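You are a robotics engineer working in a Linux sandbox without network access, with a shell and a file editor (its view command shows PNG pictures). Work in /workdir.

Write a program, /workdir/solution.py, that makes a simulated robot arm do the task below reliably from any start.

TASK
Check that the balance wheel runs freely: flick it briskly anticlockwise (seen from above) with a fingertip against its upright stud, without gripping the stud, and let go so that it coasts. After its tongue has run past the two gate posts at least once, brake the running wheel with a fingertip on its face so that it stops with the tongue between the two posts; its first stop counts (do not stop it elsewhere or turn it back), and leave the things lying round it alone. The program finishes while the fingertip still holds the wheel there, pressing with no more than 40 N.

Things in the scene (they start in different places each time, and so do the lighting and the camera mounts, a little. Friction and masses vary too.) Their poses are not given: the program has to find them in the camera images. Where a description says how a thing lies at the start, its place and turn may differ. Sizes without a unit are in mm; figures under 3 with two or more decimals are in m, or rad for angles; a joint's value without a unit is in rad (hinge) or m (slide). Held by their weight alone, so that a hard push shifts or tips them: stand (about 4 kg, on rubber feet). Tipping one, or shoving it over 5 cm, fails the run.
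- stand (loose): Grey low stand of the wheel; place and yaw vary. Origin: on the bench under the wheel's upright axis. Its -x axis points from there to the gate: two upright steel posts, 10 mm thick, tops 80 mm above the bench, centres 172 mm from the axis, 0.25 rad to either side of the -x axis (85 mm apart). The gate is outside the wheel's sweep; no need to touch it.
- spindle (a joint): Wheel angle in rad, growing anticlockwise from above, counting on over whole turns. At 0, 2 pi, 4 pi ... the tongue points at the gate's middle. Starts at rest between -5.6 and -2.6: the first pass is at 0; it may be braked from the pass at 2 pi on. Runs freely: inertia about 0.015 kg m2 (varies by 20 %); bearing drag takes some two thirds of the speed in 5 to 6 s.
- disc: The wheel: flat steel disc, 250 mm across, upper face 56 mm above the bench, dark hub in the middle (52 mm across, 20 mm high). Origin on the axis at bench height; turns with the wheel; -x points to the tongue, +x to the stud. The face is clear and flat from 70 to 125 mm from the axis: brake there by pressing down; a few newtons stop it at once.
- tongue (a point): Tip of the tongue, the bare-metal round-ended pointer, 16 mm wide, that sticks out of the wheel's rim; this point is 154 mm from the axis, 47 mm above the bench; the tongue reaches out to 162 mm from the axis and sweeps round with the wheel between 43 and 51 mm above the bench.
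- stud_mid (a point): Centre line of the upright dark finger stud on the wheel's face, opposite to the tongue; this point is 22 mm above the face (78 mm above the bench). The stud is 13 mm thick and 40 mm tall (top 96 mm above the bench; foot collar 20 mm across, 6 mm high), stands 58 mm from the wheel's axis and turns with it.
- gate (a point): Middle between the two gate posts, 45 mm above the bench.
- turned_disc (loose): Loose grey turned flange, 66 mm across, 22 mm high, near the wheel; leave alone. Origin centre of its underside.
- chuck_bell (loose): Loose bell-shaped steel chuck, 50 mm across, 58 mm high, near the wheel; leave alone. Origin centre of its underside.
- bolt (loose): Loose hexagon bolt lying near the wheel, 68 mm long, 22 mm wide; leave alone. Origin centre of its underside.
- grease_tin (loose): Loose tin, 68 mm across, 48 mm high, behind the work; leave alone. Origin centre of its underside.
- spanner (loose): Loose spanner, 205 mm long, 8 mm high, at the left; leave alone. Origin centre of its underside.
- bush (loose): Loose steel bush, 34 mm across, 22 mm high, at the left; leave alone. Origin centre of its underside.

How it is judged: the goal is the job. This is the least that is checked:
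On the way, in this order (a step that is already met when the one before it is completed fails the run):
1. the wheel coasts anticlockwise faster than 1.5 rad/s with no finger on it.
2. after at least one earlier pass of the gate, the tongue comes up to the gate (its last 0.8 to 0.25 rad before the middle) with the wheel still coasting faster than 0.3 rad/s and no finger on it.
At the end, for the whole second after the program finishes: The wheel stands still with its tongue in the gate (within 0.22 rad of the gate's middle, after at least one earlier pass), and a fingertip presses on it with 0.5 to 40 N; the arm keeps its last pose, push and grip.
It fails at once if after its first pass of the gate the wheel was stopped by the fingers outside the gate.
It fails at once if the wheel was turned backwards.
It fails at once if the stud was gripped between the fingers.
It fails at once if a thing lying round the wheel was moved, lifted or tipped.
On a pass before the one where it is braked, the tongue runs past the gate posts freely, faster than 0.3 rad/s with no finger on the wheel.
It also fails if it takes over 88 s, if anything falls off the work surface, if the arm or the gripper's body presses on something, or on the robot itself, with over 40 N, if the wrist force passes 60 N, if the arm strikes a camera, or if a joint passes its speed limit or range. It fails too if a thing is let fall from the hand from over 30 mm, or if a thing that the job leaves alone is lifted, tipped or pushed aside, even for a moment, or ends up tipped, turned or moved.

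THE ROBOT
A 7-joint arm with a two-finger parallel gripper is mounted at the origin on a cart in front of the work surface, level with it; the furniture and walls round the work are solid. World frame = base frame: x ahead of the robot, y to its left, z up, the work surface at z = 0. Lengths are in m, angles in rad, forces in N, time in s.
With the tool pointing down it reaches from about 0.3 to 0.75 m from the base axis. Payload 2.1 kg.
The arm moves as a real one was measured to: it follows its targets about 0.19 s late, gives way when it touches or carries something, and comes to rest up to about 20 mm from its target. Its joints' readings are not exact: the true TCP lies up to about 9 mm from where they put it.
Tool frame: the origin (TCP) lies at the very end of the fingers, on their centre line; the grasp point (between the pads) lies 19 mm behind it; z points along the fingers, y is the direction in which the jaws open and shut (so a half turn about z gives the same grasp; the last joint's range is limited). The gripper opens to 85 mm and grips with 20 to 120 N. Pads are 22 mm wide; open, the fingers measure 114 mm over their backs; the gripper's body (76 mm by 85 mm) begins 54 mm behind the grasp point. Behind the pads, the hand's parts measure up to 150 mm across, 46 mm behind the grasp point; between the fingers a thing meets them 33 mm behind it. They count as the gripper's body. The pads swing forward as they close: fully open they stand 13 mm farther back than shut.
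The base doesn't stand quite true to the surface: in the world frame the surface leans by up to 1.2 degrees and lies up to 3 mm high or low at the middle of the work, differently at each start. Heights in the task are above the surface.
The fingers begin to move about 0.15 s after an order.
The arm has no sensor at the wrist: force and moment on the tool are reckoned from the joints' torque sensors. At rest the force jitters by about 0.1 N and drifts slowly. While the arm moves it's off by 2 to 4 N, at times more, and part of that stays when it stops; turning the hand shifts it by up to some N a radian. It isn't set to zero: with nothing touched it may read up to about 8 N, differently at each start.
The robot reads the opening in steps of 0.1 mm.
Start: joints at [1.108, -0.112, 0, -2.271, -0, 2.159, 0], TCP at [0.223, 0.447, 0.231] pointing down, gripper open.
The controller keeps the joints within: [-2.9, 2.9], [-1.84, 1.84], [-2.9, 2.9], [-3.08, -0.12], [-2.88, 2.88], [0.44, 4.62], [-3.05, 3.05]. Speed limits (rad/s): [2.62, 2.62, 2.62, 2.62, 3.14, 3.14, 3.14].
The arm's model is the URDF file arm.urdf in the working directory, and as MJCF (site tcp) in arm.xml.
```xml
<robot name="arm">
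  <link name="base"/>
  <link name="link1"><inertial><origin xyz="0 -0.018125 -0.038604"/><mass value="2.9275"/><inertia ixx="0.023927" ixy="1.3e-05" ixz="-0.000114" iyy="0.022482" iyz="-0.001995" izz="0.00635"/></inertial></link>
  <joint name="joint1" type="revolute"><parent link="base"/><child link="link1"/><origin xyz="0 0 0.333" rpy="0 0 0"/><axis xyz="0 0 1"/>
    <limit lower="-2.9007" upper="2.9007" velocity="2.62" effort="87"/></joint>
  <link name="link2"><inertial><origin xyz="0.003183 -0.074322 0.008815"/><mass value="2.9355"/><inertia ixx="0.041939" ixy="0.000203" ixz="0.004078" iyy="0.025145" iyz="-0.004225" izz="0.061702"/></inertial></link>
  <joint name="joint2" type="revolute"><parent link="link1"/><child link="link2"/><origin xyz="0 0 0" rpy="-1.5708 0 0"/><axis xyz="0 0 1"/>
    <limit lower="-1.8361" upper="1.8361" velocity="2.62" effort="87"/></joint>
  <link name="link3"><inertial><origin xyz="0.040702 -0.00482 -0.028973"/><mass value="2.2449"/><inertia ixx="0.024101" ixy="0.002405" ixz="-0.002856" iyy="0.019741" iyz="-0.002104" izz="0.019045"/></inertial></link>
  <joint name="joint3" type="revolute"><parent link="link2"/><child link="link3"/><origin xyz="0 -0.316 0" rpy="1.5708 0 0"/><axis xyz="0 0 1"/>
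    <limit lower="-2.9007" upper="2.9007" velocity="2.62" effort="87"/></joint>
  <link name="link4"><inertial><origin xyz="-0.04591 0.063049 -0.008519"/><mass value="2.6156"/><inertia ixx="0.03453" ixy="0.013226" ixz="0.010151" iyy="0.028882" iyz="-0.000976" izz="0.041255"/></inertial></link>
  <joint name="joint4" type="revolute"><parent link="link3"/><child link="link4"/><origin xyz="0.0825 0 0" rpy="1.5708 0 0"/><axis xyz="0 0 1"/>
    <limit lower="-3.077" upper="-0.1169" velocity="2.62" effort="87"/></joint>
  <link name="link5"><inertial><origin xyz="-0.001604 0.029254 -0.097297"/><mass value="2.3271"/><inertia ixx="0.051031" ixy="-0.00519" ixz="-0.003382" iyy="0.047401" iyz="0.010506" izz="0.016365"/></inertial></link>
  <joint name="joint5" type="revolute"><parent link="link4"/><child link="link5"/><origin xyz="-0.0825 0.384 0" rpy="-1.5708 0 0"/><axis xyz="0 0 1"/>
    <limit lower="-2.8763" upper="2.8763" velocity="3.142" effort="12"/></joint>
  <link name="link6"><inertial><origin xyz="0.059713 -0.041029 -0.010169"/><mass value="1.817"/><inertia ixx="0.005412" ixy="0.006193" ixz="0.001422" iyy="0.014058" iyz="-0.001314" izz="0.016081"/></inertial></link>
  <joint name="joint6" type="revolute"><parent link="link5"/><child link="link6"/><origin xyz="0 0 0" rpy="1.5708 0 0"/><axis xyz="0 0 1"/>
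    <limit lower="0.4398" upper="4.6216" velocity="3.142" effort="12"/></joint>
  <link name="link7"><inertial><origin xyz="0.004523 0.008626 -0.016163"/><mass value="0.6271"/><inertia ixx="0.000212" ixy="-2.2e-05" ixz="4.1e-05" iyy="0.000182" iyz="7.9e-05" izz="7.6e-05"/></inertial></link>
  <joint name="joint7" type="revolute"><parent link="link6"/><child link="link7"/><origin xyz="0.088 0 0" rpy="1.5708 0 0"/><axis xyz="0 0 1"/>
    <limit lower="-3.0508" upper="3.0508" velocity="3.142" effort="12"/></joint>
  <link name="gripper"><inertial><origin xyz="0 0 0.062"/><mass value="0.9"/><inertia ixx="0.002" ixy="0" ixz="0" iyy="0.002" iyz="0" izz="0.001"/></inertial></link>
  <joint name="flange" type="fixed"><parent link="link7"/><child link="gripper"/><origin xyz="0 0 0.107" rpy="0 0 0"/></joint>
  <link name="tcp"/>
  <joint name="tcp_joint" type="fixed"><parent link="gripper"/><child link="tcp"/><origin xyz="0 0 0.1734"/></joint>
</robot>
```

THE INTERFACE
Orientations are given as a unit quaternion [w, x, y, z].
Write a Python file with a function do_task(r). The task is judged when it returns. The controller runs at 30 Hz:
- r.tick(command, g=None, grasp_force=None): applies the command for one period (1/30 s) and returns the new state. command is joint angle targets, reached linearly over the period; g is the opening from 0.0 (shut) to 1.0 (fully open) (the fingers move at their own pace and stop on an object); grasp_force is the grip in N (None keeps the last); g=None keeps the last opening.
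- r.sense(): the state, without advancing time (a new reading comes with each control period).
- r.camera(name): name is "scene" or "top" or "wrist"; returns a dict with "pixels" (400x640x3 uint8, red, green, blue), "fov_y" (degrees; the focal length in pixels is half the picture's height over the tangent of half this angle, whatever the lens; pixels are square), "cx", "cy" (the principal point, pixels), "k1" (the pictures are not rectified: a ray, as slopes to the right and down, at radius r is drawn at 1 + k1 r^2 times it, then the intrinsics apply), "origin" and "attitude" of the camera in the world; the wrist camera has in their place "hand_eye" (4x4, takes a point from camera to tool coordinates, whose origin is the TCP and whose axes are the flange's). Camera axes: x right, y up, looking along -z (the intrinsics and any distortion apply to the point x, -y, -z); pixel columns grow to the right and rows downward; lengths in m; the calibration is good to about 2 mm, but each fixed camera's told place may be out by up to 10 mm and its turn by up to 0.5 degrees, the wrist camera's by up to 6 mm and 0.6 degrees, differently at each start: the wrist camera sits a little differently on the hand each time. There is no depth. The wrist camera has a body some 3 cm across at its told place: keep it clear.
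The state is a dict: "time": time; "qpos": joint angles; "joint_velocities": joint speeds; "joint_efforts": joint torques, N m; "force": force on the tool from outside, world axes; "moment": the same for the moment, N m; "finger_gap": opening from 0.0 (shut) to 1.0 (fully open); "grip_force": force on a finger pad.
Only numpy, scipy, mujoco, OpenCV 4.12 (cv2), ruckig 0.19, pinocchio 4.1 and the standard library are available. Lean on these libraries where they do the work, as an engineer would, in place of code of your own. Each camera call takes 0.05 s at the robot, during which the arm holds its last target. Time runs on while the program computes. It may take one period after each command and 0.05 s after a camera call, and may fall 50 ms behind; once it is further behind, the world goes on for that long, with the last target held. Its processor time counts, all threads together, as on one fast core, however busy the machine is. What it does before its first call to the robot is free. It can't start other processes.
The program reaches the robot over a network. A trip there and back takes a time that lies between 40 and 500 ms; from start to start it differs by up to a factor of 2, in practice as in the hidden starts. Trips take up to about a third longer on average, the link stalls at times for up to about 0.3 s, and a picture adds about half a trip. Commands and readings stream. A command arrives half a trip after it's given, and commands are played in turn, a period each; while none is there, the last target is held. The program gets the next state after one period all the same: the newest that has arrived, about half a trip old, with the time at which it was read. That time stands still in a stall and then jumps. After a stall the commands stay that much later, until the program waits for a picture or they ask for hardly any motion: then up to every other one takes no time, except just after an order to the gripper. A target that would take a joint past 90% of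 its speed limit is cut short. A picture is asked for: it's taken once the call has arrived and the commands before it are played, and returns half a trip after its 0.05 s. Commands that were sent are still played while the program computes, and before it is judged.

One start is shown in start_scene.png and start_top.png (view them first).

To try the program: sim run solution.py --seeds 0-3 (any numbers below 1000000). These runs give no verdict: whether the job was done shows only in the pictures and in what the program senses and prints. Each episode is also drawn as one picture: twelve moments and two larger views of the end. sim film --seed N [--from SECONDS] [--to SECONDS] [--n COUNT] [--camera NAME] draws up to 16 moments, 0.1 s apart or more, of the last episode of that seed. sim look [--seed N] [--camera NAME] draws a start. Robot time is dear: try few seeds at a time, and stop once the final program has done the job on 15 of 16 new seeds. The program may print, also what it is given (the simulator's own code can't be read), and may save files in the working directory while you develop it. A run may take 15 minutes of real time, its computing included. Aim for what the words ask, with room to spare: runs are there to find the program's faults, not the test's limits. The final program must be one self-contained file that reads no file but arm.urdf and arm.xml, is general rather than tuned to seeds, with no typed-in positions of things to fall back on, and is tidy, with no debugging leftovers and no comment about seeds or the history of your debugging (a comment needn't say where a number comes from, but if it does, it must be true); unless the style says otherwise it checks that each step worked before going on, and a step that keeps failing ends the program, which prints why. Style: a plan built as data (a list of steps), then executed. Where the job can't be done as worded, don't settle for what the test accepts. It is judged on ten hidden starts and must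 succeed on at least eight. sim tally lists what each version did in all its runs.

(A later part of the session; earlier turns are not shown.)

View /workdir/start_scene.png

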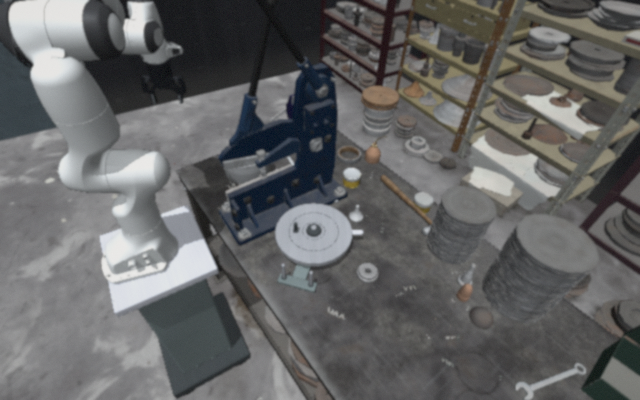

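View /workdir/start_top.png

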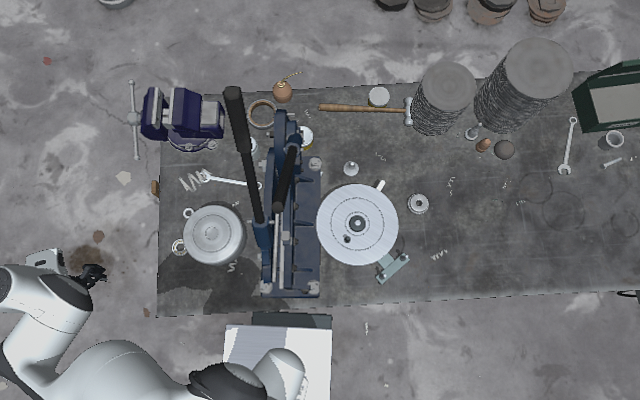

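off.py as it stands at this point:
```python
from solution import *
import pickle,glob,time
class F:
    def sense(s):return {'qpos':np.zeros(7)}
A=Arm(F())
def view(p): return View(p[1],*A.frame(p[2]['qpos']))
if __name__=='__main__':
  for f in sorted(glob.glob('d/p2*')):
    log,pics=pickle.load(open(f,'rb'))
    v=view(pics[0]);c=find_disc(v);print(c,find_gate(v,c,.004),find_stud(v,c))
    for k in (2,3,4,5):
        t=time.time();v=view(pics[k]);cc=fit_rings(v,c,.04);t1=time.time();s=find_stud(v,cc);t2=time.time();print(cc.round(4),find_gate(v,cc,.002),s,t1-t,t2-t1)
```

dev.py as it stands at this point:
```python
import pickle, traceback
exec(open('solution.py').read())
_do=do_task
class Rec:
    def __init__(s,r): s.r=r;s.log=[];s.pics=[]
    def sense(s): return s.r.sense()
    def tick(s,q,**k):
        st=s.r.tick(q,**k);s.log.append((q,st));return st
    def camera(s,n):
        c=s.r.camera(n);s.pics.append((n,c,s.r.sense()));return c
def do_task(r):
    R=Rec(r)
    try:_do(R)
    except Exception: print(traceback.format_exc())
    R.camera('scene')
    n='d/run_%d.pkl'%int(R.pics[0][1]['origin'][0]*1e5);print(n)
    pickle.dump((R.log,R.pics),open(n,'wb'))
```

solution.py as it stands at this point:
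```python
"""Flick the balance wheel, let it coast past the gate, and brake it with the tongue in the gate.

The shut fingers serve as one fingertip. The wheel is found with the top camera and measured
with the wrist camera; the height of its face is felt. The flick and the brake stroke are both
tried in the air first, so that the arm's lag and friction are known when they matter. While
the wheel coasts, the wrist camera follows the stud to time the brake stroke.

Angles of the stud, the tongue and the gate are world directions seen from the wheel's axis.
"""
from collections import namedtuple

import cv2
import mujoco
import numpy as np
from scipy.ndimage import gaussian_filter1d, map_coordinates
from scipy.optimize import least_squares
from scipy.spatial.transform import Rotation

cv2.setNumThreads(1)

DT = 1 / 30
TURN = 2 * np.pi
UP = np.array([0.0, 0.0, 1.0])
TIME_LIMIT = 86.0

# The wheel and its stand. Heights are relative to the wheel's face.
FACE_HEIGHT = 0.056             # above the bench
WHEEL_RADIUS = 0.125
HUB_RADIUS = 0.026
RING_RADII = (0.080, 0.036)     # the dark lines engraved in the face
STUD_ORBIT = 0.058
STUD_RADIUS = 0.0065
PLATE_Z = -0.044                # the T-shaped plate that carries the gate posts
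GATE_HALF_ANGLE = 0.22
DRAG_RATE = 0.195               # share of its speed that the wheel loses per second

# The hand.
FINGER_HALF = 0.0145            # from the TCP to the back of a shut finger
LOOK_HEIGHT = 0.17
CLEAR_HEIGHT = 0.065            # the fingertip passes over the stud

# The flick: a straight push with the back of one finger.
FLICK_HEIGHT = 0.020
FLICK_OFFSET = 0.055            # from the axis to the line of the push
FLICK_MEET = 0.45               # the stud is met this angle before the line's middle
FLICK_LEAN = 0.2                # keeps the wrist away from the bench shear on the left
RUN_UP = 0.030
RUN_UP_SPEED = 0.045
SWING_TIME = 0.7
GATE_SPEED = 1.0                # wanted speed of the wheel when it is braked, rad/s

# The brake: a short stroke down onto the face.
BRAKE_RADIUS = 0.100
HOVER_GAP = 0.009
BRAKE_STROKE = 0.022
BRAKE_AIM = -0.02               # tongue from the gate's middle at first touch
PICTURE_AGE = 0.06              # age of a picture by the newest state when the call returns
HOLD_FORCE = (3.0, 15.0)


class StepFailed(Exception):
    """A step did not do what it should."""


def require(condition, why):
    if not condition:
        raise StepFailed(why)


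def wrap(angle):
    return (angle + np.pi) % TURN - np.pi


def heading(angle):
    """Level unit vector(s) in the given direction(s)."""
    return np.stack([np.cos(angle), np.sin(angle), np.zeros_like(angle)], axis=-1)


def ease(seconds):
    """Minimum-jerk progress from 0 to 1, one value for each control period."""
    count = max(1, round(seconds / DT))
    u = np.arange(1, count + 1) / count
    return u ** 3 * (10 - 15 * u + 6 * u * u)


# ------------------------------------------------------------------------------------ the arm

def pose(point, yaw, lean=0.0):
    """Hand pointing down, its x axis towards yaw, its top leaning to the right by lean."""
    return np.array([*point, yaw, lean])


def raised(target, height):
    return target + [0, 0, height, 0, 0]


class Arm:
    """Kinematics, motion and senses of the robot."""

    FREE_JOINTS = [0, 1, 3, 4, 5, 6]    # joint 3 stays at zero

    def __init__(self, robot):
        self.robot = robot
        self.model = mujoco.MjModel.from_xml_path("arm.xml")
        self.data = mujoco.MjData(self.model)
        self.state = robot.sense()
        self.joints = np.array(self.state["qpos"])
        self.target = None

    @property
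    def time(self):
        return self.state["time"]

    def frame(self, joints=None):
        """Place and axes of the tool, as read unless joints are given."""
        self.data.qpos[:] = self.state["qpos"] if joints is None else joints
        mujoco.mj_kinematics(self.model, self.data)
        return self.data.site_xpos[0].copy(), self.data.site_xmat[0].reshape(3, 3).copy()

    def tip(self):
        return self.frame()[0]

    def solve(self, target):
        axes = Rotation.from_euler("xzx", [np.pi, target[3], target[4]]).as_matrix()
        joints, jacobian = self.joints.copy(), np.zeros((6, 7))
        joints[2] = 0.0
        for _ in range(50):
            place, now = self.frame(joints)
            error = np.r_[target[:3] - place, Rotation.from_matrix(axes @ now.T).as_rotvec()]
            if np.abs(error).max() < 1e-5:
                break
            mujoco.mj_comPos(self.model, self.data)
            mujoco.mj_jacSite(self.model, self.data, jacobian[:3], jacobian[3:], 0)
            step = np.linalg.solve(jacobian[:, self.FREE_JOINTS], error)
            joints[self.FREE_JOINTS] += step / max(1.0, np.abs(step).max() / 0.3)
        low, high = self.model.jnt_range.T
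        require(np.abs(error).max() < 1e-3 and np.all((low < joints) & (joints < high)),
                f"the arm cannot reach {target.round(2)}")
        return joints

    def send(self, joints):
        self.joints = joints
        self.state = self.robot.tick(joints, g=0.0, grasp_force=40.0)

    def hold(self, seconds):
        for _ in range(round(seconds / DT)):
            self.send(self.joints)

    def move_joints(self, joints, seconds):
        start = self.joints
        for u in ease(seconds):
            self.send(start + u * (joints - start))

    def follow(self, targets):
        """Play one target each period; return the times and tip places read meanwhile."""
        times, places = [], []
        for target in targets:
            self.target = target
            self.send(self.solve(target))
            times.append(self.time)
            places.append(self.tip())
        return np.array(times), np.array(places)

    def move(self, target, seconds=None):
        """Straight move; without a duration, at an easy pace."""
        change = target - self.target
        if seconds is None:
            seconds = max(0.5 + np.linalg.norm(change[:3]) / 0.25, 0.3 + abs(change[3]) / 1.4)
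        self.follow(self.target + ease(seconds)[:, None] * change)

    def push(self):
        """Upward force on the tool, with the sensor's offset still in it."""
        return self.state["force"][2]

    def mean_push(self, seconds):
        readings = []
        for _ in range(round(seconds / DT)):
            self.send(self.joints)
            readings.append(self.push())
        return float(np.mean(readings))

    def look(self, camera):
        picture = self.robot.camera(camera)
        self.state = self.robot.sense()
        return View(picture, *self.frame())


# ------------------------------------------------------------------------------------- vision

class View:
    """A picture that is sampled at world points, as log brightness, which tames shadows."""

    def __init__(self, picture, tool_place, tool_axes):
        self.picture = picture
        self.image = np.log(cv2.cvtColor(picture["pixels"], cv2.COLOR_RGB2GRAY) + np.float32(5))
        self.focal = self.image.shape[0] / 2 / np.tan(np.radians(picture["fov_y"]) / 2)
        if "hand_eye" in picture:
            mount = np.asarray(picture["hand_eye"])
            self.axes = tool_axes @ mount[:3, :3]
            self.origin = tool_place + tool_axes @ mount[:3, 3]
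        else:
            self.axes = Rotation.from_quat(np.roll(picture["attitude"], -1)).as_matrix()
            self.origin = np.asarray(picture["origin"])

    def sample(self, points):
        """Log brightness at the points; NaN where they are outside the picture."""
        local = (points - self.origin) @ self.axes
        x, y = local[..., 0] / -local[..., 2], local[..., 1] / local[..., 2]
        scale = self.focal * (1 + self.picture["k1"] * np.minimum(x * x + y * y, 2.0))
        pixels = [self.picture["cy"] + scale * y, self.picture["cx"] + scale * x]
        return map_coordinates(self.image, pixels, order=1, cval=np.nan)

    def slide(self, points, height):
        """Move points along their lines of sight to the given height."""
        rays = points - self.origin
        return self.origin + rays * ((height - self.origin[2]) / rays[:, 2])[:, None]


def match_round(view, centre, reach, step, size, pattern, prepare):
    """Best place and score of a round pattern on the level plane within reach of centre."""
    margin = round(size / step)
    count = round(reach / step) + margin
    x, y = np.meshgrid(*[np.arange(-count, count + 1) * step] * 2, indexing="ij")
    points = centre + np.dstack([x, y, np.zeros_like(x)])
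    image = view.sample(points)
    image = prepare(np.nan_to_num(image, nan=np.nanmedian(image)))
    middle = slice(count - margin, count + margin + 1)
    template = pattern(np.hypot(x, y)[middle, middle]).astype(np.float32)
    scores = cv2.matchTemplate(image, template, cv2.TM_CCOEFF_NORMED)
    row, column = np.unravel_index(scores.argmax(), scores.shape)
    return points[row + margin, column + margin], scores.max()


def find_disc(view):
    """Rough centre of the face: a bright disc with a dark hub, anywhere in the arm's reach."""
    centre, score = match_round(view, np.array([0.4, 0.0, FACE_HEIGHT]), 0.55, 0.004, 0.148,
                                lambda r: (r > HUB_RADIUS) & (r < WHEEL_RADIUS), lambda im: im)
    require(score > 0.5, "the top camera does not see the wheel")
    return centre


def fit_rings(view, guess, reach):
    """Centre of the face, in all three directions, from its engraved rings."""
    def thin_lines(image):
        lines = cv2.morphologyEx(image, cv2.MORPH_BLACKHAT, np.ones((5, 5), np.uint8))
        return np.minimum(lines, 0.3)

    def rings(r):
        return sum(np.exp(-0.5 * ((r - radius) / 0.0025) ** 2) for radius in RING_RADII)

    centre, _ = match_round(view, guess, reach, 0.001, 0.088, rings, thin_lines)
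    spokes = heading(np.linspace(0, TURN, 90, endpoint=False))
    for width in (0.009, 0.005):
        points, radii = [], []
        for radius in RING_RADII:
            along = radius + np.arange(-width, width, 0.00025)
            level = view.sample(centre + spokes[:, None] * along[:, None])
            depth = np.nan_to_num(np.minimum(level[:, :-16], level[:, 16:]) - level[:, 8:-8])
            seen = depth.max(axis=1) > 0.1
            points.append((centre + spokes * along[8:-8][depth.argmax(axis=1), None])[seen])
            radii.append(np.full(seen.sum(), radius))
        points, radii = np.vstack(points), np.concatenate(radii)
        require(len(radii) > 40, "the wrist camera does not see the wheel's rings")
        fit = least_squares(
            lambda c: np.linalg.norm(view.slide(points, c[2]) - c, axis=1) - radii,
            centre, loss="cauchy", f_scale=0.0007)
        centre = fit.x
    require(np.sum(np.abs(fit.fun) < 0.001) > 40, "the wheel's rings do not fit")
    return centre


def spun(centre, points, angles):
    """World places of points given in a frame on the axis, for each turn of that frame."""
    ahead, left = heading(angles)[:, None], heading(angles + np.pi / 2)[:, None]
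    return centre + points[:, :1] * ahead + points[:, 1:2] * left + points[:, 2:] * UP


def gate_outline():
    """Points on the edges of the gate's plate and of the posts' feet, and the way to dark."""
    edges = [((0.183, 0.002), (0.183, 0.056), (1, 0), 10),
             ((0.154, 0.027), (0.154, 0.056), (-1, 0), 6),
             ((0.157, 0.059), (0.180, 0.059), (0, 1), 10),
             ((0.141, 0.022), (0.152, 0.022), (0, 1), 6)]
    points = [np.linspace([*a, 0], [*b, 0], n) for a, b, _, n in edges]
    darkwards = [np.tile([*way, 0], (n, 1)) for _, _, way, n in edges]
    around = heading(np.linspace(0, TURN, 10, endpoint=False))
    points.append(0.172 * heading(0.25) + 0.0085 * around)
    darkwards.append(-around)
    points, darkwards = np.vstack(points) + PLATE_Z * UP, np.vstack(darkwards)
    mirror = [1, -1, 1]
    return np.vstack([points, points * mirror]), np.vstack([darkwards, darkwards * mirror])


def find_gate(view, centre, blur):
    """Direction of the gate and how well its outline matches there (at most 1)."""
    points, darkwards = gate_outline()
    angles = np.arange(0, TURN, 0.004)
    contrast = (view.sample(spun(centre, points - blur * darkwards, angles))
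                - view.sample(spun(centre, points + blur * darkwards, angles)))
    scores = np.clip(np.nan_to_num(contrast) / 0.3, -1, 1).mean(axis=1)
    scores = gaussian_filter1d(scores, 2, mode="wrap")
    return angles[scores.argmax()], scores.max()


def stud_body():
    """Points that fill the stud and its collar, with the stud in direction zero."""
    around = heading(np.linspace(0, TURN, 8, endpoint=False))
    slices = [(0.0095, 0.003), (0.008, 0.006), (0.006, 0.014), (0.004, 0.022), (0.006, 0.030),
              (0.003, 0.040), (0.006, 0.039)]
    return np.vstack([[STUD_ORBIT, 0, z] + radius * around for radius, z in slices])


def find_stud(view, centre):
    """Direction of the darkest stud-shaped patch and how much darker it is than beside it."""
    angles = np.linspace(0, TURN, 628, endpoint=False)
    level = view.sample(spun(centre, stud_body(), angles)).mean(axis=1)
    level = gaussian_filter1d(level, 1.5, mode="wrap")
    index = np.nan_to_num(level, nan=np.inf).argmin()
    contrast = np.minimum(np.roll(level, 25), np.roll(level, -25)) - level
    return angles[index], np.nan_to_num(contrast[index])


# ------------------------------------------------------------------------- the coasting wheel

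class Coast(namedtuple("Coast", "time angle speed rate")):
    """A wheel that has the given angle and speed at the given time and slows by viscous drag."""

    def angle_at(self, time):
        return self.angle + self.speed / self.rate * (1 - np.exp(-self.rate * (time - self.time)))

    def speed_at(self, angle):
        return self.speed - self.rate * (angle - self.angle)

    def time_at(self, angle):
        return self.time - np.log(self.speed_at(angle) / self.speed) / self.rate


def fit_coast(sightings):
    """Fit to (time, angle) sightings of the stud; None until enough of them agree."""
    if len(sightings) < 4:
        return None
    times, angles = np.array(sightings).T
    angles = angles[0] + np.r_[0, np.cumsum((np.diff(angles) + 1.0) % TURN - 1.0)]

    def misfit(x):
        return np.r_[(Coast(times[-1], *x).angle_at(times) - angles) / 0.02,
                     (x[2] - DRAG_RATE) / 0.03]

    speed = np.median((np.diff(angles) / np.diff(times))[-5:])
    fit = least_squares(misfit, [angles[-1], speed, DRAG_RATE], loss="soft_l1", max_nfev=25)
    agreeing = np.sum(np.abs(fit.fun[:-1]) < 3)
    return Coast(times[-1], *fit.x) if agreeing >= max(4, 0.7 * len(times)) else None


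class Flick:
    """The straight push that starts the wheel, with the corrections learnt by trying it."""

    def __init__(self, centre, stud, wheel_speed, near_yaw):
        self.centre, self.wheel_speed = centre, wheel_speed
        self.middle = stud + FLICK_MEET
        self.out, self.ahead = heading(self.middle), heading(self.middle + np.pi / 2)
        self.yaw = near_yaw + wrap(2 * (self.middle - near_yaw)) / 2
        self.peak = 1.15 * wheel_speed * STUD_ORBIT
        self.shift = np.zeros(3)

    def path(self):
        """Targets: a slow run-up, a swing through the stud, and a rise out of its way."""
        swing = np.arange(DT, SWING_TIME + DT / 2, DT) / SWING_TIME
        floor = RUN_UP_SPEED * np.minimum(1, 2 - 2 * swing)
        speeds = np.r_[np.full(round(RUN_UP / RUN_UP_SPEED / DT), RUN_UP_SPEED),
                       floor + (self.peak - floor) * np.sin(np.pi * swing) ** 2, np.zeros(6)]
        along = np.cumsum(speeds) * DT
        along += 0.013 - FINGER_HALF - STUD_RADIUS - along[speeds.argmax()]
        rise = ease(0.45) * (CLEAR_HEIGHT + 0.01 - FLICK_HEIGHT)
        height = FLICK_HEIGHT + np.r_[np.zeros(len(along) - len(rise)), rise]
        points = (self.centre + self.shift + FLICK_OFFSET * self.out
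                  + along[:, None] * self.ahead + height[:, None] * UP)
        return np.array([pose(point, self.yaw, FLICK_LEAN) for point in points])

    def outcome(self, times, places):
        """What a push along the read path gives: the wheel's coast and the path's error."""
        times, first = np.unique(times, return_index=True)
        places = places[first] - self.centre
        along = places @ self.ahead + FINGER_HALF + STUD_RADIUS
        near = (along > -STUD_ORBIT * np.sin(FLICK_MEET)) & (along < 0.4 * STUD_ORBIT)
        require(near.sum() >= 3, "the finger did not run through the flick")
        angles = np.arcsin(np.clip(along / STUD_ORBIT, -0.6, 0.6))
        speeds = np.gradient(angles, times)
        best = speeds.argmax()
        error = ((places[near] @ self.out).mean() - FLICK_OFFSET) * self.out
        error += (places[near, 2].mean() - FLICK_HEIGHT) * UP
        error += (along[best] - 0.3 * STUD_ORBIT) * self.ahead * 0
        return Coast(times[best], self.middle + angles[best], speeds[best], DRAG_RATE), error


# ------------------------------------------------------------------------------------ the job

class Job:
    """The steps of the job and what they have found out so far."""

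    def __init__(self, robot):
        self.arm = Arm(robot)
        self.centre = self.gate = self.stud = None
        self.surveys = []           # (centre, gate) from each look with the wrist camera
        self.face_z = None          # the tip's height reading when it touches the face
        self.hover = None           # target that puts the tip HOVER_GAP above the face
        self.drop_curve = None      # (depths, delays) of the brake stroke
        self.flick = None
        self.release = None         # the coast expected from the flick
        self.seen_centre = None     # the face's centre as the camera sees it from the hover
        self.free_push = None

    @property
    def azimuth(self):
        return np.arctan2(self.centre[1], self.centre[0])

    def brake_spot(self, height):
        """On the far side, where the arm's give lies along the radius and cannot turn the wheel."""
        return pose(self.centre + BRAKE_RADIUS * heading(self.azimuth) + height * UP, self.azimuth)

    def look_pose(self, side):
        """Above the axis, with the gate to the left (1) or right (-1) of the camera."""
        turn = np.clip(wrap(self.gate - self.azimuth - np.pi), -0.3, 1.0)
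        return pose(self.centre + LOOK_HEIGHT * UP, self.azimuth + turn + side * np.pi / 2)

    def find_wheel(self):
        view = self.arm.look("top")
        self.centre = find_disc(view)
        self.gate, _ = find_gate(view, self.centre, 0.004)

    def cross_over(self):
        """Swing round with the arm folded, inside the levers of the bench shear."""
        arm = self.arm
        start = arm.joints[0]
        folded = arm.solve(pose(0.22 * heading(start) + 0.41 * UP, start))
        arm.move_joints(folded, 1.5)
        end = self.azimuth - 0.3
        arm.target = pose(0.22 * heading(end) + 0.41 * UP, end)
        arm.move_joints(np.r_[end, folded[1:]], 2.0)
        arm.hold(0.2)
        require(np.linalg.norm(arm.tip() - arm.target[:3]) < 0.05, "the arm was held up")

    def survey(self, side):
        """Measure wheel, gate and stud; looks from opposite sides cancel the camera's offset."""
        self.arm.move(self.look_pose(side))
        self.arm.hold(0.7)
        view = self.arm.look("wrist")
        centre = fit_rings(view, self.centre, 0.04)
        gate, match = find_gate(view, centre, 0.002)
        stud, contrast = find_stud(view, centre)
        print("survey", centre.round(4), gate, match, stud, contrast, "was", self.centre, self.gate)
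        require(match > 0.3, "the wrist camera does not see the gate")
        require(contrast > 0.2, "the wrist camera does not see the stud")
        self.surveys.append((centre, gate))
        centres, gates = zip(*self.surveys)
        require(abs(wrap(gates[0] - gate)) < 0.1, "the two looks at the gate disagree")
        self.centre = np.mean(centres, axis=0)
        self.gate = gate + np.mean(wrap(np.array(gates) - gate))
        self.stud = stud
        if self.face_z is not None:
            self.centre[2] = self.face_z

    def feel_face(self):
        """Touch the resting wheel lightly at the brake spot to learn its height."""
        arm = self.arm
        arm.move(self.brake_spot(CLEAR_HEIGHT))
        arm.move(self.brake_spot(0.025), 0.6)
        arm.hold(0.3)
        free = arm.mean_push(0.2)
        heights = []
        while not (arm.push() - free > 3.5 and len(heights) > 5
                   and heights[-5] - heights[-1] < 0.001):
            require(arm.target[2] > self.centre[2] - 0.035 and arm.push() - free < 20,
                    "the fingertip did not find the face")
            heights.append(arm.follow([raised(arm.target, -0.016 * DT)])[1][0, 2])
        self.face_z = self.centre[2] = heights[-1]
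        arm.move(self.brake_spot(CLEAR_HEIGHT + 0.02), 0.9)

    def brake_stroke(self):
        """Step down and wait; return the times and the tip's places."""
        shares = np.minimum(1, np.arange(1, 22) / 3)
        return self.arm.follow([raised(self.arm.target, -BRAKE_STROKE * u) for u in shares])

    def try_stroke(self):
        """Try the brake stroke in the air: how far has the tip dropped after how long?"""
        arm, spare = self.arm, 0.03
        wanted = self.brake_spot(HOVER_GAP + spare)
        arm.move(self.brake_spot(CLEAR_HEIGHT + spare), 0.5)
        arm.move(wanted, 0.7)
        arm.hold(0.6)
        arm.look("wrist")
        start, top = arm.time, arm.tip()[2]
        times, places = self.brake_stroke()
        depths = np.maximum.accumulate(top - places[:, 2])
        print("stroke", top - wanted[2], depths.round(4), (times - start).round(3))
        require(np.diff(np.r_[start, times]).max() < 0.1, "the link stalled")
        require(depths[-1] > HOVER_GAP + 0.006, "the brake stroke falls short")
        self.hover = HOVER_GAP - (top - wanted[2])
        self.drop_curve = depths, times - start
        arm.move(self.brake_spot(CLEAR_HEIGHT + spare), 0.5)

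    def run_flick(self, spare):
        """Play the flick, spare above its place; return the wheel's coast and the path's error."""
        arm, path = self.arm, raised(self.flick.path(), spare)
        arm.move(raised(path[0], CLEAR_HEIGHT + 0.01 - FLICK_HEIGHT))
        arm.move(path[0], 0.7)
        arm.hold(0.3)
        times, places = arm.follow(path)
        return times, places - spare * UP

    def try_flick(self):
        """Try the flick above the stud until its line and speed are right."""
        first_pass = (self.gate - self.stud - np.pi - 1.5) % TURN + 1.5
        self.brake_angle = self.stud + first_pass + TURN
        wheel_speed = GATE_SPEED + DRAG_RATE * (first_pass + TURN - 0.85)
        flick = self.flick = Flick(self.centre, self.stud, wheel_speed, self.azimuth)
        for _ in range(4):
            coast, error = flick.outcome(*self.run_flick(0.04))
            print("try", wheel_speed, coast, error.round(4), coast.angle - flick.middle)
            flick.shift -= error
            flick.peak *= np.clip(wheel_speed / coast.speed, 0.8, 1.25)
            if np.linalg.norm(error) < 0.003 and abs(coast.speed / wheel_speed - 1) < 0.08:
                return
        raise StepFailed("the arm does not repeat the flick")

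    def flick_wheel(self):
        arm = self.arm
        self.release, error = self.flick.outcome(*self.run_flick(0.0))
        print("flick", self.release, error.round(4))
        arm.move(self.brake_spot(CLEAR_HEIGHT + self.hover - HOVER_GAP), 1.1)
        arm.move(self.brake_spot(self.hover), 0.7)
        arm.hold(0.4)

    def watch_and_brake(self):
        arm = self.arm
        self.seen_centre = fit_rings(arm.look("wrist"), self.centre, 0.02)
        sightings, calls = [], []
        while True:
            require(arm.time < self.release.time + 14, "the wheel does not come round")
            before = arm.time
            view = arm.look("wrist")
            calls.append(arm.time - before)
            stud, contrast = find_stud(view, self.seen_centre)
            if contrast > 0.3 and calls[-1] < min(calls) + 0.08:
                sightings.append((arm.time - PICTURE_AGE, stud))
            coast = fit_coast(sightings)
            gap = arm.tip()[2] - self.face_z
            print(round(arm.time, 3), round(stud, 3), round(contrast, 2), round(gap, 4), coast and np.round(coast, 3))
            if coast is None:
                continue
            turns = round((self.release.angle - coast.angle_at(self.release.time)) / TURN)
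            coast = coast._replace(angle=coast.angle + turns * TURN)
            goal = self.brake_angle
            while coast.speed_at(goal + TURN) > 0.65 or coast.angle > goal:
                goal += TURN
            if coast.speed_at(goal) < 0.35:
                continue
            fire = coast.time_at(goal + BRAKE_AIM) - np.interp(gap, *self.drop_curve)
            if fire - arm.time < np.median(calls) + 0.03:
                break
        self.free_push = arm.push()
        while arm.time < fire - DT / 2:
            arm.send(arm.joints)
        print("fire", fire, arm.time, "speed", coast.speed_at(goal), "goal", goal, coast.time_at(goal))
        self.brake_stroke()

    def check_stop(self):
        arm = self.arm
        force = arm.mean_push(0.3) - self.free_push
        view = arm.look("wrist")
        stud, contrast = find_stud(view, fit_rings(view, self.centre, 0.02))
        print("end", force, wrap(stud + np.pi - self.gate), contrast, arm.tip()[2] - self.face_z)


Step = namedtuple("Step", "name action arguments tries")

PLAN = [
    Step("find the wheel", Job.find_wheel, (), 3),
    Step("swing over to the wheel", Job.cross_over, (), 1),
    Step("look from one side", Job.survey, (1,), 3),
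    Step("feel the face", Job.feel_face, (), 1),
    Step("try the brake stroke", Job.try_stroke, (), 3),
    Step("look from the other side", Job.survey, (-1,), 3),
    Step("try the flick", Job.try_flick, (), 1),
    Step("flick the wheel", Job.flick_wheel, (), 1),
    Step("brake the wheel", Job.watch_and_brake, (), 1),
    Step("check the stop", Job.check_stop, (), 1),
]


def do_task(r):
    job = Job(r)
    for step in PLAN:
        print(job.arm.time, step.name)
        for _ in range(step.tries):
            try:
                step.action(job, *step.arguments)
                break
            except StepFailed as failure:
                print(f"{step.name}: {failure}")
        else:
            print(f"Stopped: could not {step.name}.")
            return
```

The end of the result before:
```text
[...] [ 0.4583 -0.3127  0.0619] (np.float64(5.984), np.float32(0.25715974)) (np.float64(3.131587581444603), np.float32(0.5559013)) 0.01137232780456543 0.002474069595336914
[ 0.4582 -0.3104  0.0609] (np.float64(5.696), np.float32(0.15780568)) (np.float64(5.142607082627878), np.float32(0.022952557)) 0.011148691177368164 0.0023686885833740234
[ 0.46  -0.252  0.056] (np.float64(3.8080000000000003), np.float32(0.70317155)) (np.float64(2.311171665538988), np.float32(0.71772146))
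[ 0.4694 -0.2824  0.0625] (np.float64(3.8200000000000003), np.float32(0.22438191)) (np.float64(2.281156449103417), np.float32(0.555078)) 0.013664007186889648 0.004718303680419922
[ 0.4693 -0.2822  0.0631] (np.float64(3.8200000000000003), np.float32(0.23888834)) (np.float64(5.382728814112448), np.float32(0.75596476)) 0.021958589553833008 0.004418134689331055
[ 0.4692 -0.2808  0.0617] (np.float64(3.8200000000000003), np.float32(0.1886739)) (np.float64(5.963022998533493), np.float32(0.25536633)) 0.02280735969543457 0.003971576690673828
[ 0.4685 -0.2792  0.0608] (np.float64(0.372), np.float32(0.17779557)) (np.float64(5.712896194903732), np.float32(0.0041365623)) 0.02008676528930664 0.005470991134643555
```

```bash
cd /workdir; cat > ov.py <<'E'
from off import *
def px(v,P):
    l=(P-v.origin)@v.axes;x,y=l[...,0]/-l[...,2],l[...,1]/l[...,2];s=v.focal*(1+v.picture['k1']*(x*x+y*y))
    return np.stack([v.picture['cx']+s*x,v.picture['cy']+s*y],-1)
def draw(v,c,g,st,k=4):
    im=cv2.resize(v.picture['pixels'][...,::-1],None,fx=k,fy=k,interpolation=cv2.INTER_CUBIC)
    a=heading(np.linspace(0,TURN,60))
    for P in [spun(c,gate_outline()[0],np.array([g]))[0],spun(c,stud_body(),np.array([st]))[0],c+.08*a,c+.125*a,spun(c,np.array([[.1667,.0426,.024],[.1667,-.0426,.024],[-.154,0,-.005]])[:2],np.array([g]))[0],spun(c,np.array([[-.154,0,-.005]]),np.array([st]))[0]]:
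        for p in px(v,P):cv2.circle(im,tuple(((p+.5)*k-.5).round().astype(int).tolist()),1+(k>2),(0,0,255),-1)
    return im
if __name__=='__main__':
  o=[]
  for f,k in zip(sorted(glob.glob('d/p2*'))+['d/p2_0.460_-0.252.pkl'],(2,2,4)):
    log,pics=pickle.load(open(f,'rb'))
    c=find_disc(view(pics[0]));v=view(pics[k]);c=fit_rings(v,c,.04)
    o.append(draw(v,c,find_gate(v,c,.002)[0],find_stud(v,c)[0])[:1100,:1400][:,150:850] if k==4 else draw(v,c,find_gate(v,c,.002)[0],find_stud(v,c)[0])[:1100,450:1150])
  cv2.imwrite('m.png',np.hstack(o))
E
python3 ov.py
```

View /workdir/m.png

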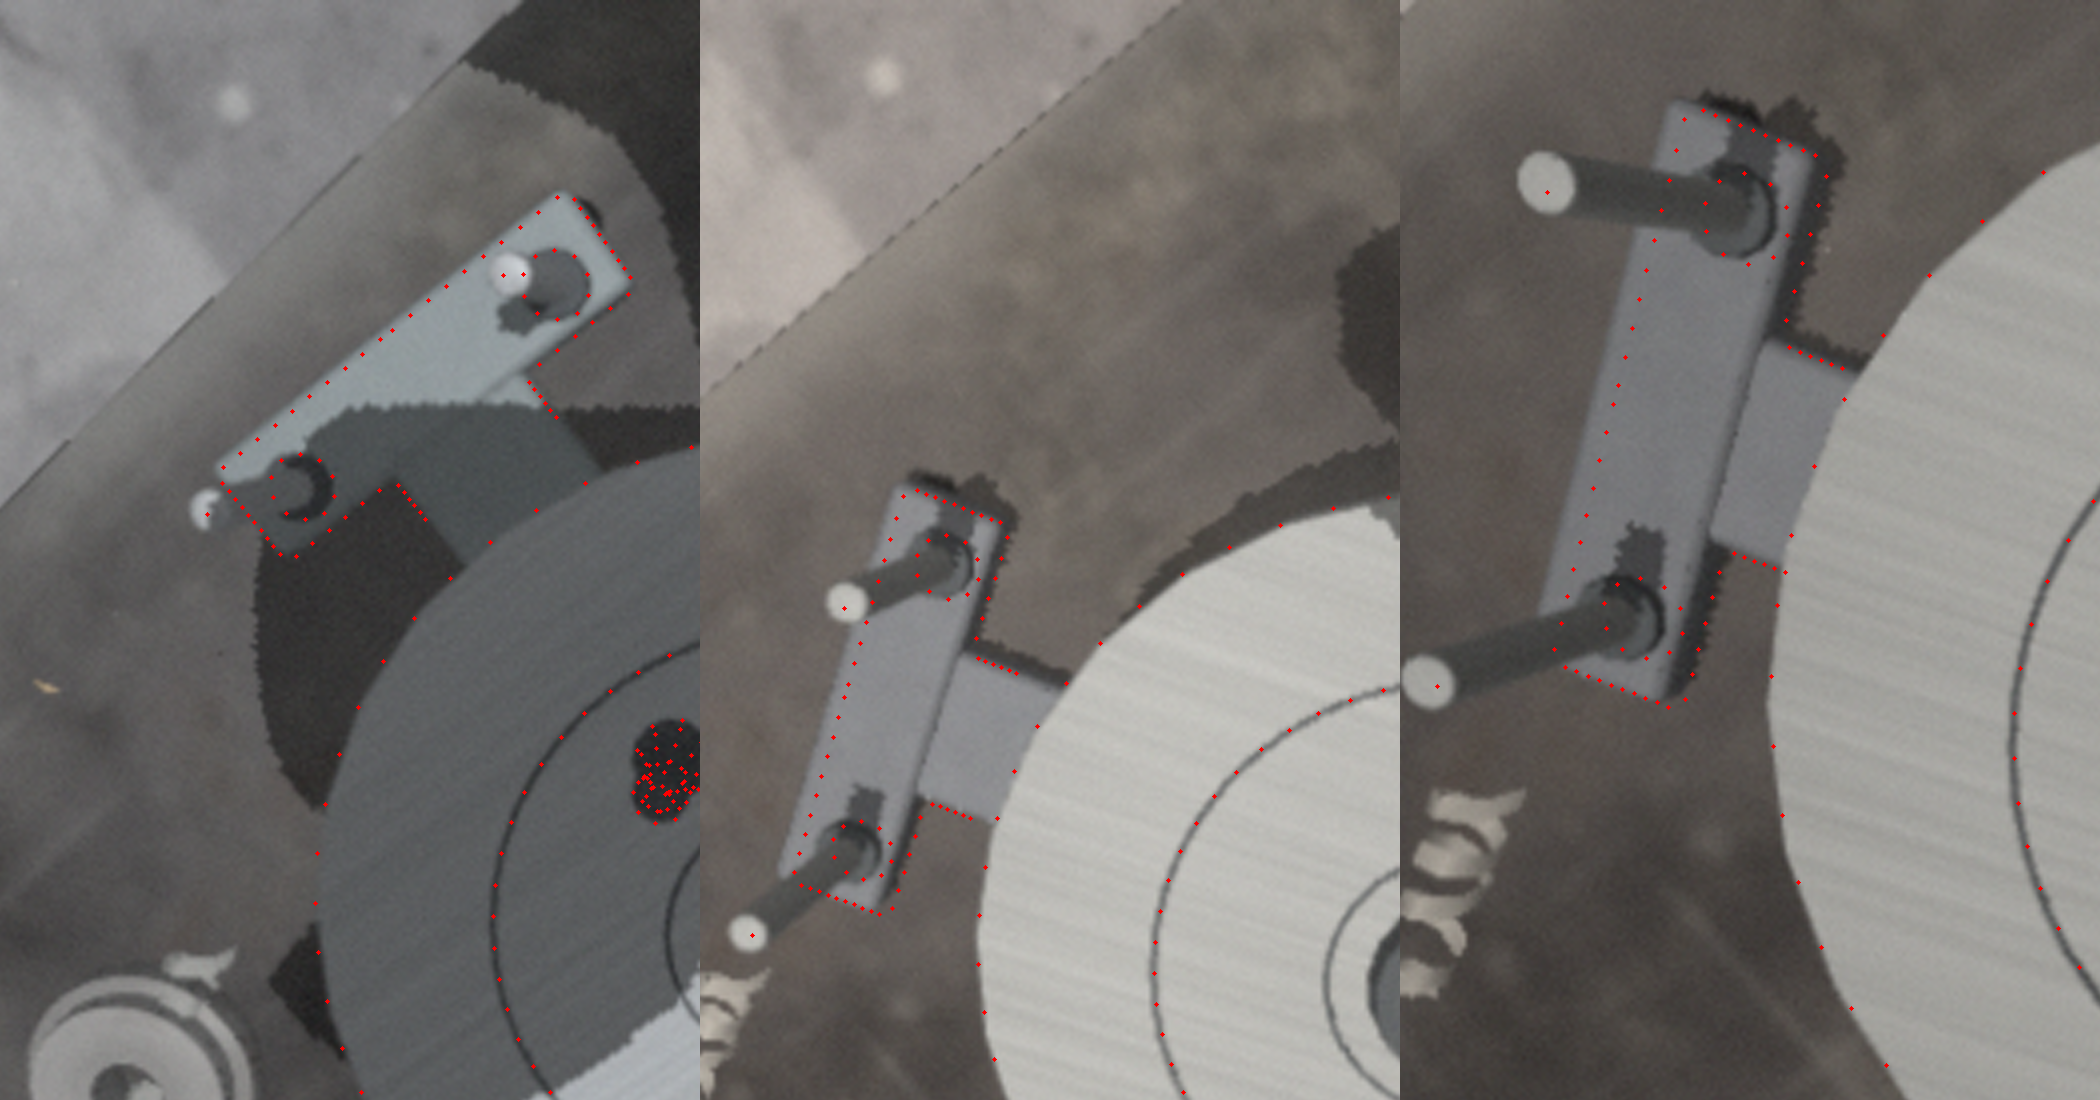

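```bash
cd /workdir; python3 - <<'E'
s=open('solution.py').read()
s=s.replace("PLATE_Z = -0.044 ","PLATE_Z = -0.039 ")
s=s.replace("""    edges = [((0.183, 0.002), (0.183, 0.056), (1, 0), 10),
             ((0.154, 0.027), (0.154, 0.056), (-1, 0), 6),
             ((0.157, 0.059), (0.180, 0.059), (0, 1), 10),
             ((0.141, 0.022), (0.152, 0.022), (0, 1), 6)]""","""    edges = [((0.183, 0.002), (0.183, 0.055), (1, 0), 10),
             ((0.154, 0.027), (0.154, 0.055), (-1, 0), 6),
             ((0.157, 0.058), (0.180, 0.058), (0, 1), 10),
             ((0.141, 0.022), (0.152, 0.022), (0, 1), 6)]""")
a=s.index("    angles = np.arange(0, TURN, 0.004)");b=s.index("def stud_body")
s=s[:a]+'''    angles = np.arange(0, TURN, 0.006)
    scores = []
    for slack in (-0.003, 0.0, 0.003):      # the bench's lean shifts the plate in the picture
        edge = points + [slack, 0, 0]
        contrast = (view.sample(spun(centre, edge - blur * darkwards, angles))
                    - view.sample(spun(centre, edge + blur * darkwards, angles)))
        scores.append(np.clip(np.nan_to_num(contrast) / 0.3, -1, 1).mean(axis=1))
    scores = gaussian_filter1d(np.max(scores, axis=0), 1.5, mode="wrap")
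    return angles[scores.argmax()], scores.max()


'''+s[b:]
s=s.replace("""            self.origin = tool_place + tool_axes @ mount[:3, 3]
""","""            self.origin = tool_place + tool_axes @ mount[:3, 3]
            fingers = np.zeros(self.image.shape, np.uint8)
            cv2.fillPoly(fingers, [FINGER_OUTLINE], 1)
            self.image[fingers > 0] = np.nan
""")
s=s.replace("""CLEAR_HEIGHT = 0.065 ""","""LOOK_AHEAD = 0.03               # brings the camera, behind the fingers, nearer to the axis
CLEAR_HEIGHT = 0.065 """)
s=s.replace("""
# The flick: a straight""","""FINGER_OUTLINE = np.array([     # pixels of the wrist picture that the shut fingers may cover
    (272, 248), (372, 248), (395, 315), (455, 318), (630, 400), (14, 400), (189, 318), (249, 315)],
    np.int32)

# The flick: a straight""")
s=s.replace("""        return pose(self.centre + LOOK_HEIGHT * UP, self.azimuth + turn + side * np.pi / 2)""","""        yaw = self.azimuth + turn + side * np.pi / 2
        return pose(self.centre + LOOK_AHEAD * heading(yaw) + LOOK_HEIGHT * UP, yaw)""")
s=s.replace("NaN where they are outside the picture","NaN where they are out of sight")
s=s.replace("fit_rings(view, self.centre, 0.04)","fit_rings(view, self.centre, 0.06)")
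s=s.replace("""        require(contrast > 0.2, "the wrist camera does not see the stud")""","""        require(side == 1 or contrast > 0.2, "the wrist camera does not see the stud")""")
open('solution.py','w').write(s)
E
python3 off.py; sim run dev.py --seeds 0-1
```

```text
[ 0.456 -0.3    0.056] (np.float64(3.168), np.float32(0.9076321)) (np.float64(3.141592653589793), np.float32(0.6884985))
[ 0.458  -0.3147  0.0627] (np.float64(3.18), np.float32(0.75048673)) (np.float64(3.141592653589793), np.float32(0.4737444)) 0.013222455978393555 0.0025849342346191406
[ 0.4579 -0.3147  0.0628] (np.float64(3.18), np.float32(0.7547413)) (np.float64(3.141592653589793), np.float32(0.4698367)) 0.012282133102416992 0.002488851547241211
[ 0.4583 -0.3127  0.0619] (np.float64(3.18), np.float32(0.23661706)) (np.float64(3.131587581444603), np.float32(0.5570507)) 0.012140989303588867 0.0025932788848876953
[ 0.4582 -0.3104  0.0609] (np.float64(0.36), np.float32(0.110054396)) (np.float64(5.142607082627878), np.float32(0.022952557)) 0.017734766006469727 0.004439353942871094
[ 0.46  -0.252  0.056] (np.float64(3.8040000000000003), np.float32(0.88229024)) (np.float64(2.311171665538988), np.float32(0.71772146))
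[ 0.4693 -0.2821  0.0636] (np.float64(3.81), np.float32(0.65749437)) (np.float64(2.281156449103417), np.float32(0.5462599)) 0.01669931411743164 0.003639698028564453
[ 0.4693 -0.282   0.0637] (np.float64(3.81), np.float32(0.65257996)) (np.float64(2.291161521248607), np.float32(0.55757)) 0.01640939712524414 0.004711151123046875
[ 0.4692 -0.2808  0.0617] (np.float64(3.81), np.float32(0.661634)) (np.float64(2.291161521248607), np.float32(0.41920233)) 0.012980937957763672 0.002965211868286133
[ 0.4685 -0.2792  0.0608] (np.float64(0.528), np.float32(0.17532985)) (np.float64(5.572825184871066), np.float32(0.0)) 0.01220083236694336 0.0023627281188964844
seed 0: ran (36.03 s, 0.12 s of it while the program computed)
  peaks (forces smoothed over 0.04 s; joint_speed as a share of its limit): {'wrist_N': 15.74, 'joint_speed': 0.71}
  printed:
    0.0 find the wheel
    0.15 swing over to the wheel
    3.9 look from one side
    survey [ 0.4535 -0.3067  0.0623] 3.186 0.74050796 3.1716078700253645 0.51266694 was [ 0.456 -0.3    0.056] 3.168
    6.8667 feel the face
    12.8417 try the brake stroke
    stroke -0.006073000609673418 [-0.     -0.      0.      0.      0.      0.      0.0003  0.0013  0.0029
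      0.0046  0.0079  0.0105  0.013   0.0152  0.0169  0.0183  0.0193  0.0198
      0.0201  0.0201  0.0201] [0.033 0.067 0.1   0.133 0.158 0.192 0.233 0.267 0.3   0.325 0.367 0.4
     0.433 0.467 0.5   0.533 0.567 0.6   0.633 0.667 0.7  ]
    16.0333 look from the other side
    survey [ 0.4545 -0.3161  0.0615] 3.18 0.66682935 3.161602797880174 0.52871037 was [ 0.4534852  -0.30670429  0.05948202] 3.186
    17.8917 try the flick
    try 2.6762541567633953 Coast(time=np.float64(21.9583), angle=np.float64(3.853114793879818), speed=np.float64(2.820841165449639), rate=0.195) [ 0.0002  0.0001 -0.0008] 0.24151199599964368
    22.1833 flick the wheel
    flick Coast(time=np.float64(25.525), angle=np.float64(3.897711280055704), speed=np.float64(3.1704465879156007), rate=0.195) [-0.0041 -0.0021 -0.0003]
    27.8917 brake the wheel
    28.275 4.782 0.56 0.0083 None
    28.467 5.183 0.56 0.0083 None
    28.658 5.593 0.58 0.0083 None
    28.85 5.963 0.56 0.0083 [28.79   5.966  1.948  0.195]
    29.033 0.05 0.55 0.0083 [28.973  6.327  1.898  0.193]
    29.225 0.4 0.55 0.0083 [29.165  6.684  1.829  0.193]
    29.417 0.73 0.0 0.0083 [29.165  6.684  1.829  0.193]
    29.6 4.542 0.0 0.0083 [29.165  6.684  1.829  0.193]
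    29.792 0.39 0.01 0.0083 [29.165  6.684  1.829  0.193]
    29.983 6.003 0.01 0.0083 [29.165  6.684  1.829  0.193]
    30.15 0.09 0.0 0.0083 [29.165  6.684  1.829  0.193]
    30.492 4.482 0.0 0.0083 [29.165  6.684  1.829  0.193]
    30.675 0.4 0.0 0.0083 [29.165  6.684  1.829  0.193]
    30.867 0.28 0.02 0.0083 [29.165  6.684  1.829  0.193]
    31.058 0.4 0.01 0.0083 [29.165  6.684  1.829  0.193]
    31.242 4.512 0.0 0.0083 [29.165  6.684  1.829  0.193]
    31.425 0.15 0.0 0.0083 [29.165  6.684  1.829  0.193]
    31.625 4.312 0.0 0.0083 [29.165  6.684  1.829  0.193]
    31.817 4.312 0.0 0.0083 [29.165  6.684  1.829  0.193]
    32.0 4.502 0.0 0.0083 [29.165  6.684  1.829  0.193]
    32.192 4.732 0.55 0.0083 [32.132 11.05   1.165  0.154]
    32.383 4.953 0.57 0.0083 [32.323 11.227  1.087  0.169]
    32.567 5.153 0.57 0.0083 [32.507 11.431  1.059  0.168]
    32.758 5.363 0.59 0.0083 [32.698 11.636  1.03   0.166]
    32.95 5.563 0.58 0.0083 [32.89  11.836  1.003  0.164]
    33.142 5.753 0.57 0.0083 [33.082 12.029  0.975  0.163]
    fire 33.31171944182297 33.3083 speed 0.8807028182407795 goal 18.890963267948965 33.70618493713453
    34.0083 check the stop
    end 6.79488839792577 0.03863323075131664 0.55857515 -0.00017722318075530374
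    d/run_26908.pkl
seed 1: ran (35.4 s, 0.2 s of it while the program computed)
  peaks (forces smoothed over 0.04 s; joint_speed as a share of its limit): {'wrist_N': 15.88, 'joint_speed': 0.68}
  printed:
    0.0 find the wheel
    0.1167 swing over to the wheel
    3.8667 look from one side
    survey [ 0.4699 -0.2704  0.0617] 3.8160000000000003 0.45811 2.281156449103417 0.49728966 was [ 0.46  -0.252  0.056] 3.8040000000000003
    7.075 feel the face
    13.2583 try the brake stroke
    stroke -0.0060389266405651565 [0.     0.     0.     0.     0.     0.0002 0.0009 0.0024 0.0046 0.0072
     0.0099 0.0124 0.0146 0.0165 0.018  0.019  0.0197 0.0201 0.0201 0.0201
     0.0201] [0.033 0.067 0.1   0.133 0.167 0.2   0.233 0.267 0.3   0.333 0.367 0.4
     0.433 0.467 0.5   0.533 0.567 0.6   0.633 0.667 0.7  ]
    16.4083 look from the other side
    survey [ 0.4653 -0.2818  0.061 ] 3.8160000000000003 0.68060696 2.2511412326678455 0.4398222 was [ 0.46986202 -0.27043991  0.05913429] 3.8160000000000003
    18.1917 try the flick
    try 2.9772291619797993 Coast(time=np.float64(21.6083), angle=np.float64(3.1087669334048833), speed=np.float64(3.519092644924168), rate=0.195) [-0.0018  0.0008 -0.0035] 0.40762570073703763
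    try 2.9772291619797993 Coast(time=np.float64(25.075), angle=np.float64(3.0661772469886364), speed=np.float64(2.9083663623629628), rate=0.195) [-0.0003  0.0001 -0.0002] 0.3650360143207907
    25.3083 flick the wheel
    flick Coast(time=np.float64(28.575), angle=np.float64(2.982503564017706), speed=np.float64(3.123946066082198), rate=0.195) [-0.001   0.0005 -0.0006]
    31.0083 brake the wheel
    31.3 6.253 0.01 0.0084 None
    31.45 5.723 0.01 0.0084 None
    31.6 4.382 0.0 0.0084 None
    31.742 4.662 0.67 0.0084 None
    31.892 4.933 0.34 0.0084 None
    32.042 5.213 0.42 0.0084 None
    32.183 5.463 0.46 0.0084 [32.123  5.461  1.741  0.195]
    32.333 5.703 0.46 0.0084 [32.273  5.709  1.67   0.196]
    32.483 5.953 0.45 0.0084 [32.423  5.954  1.619  0.196]
    32.625 6.183 0.45 0.0084 [32.565  6.182  1.576  0.196]
    fire 32.71987214673784 32.725 speed 1.4242820393361912 goal 13.240777960769378 33.08253391241609
    33.425 check the stop
    end 5.775090462023109 0.03595277589831314 0.0 -4.990154597228624e-05
    d/run_28592.pkl
seed 0 drawn, picture: /workdir/pics/film_6_0.png
seed 1 drawn, picture: /workdir/pics/film_6_1.png
2 run
```

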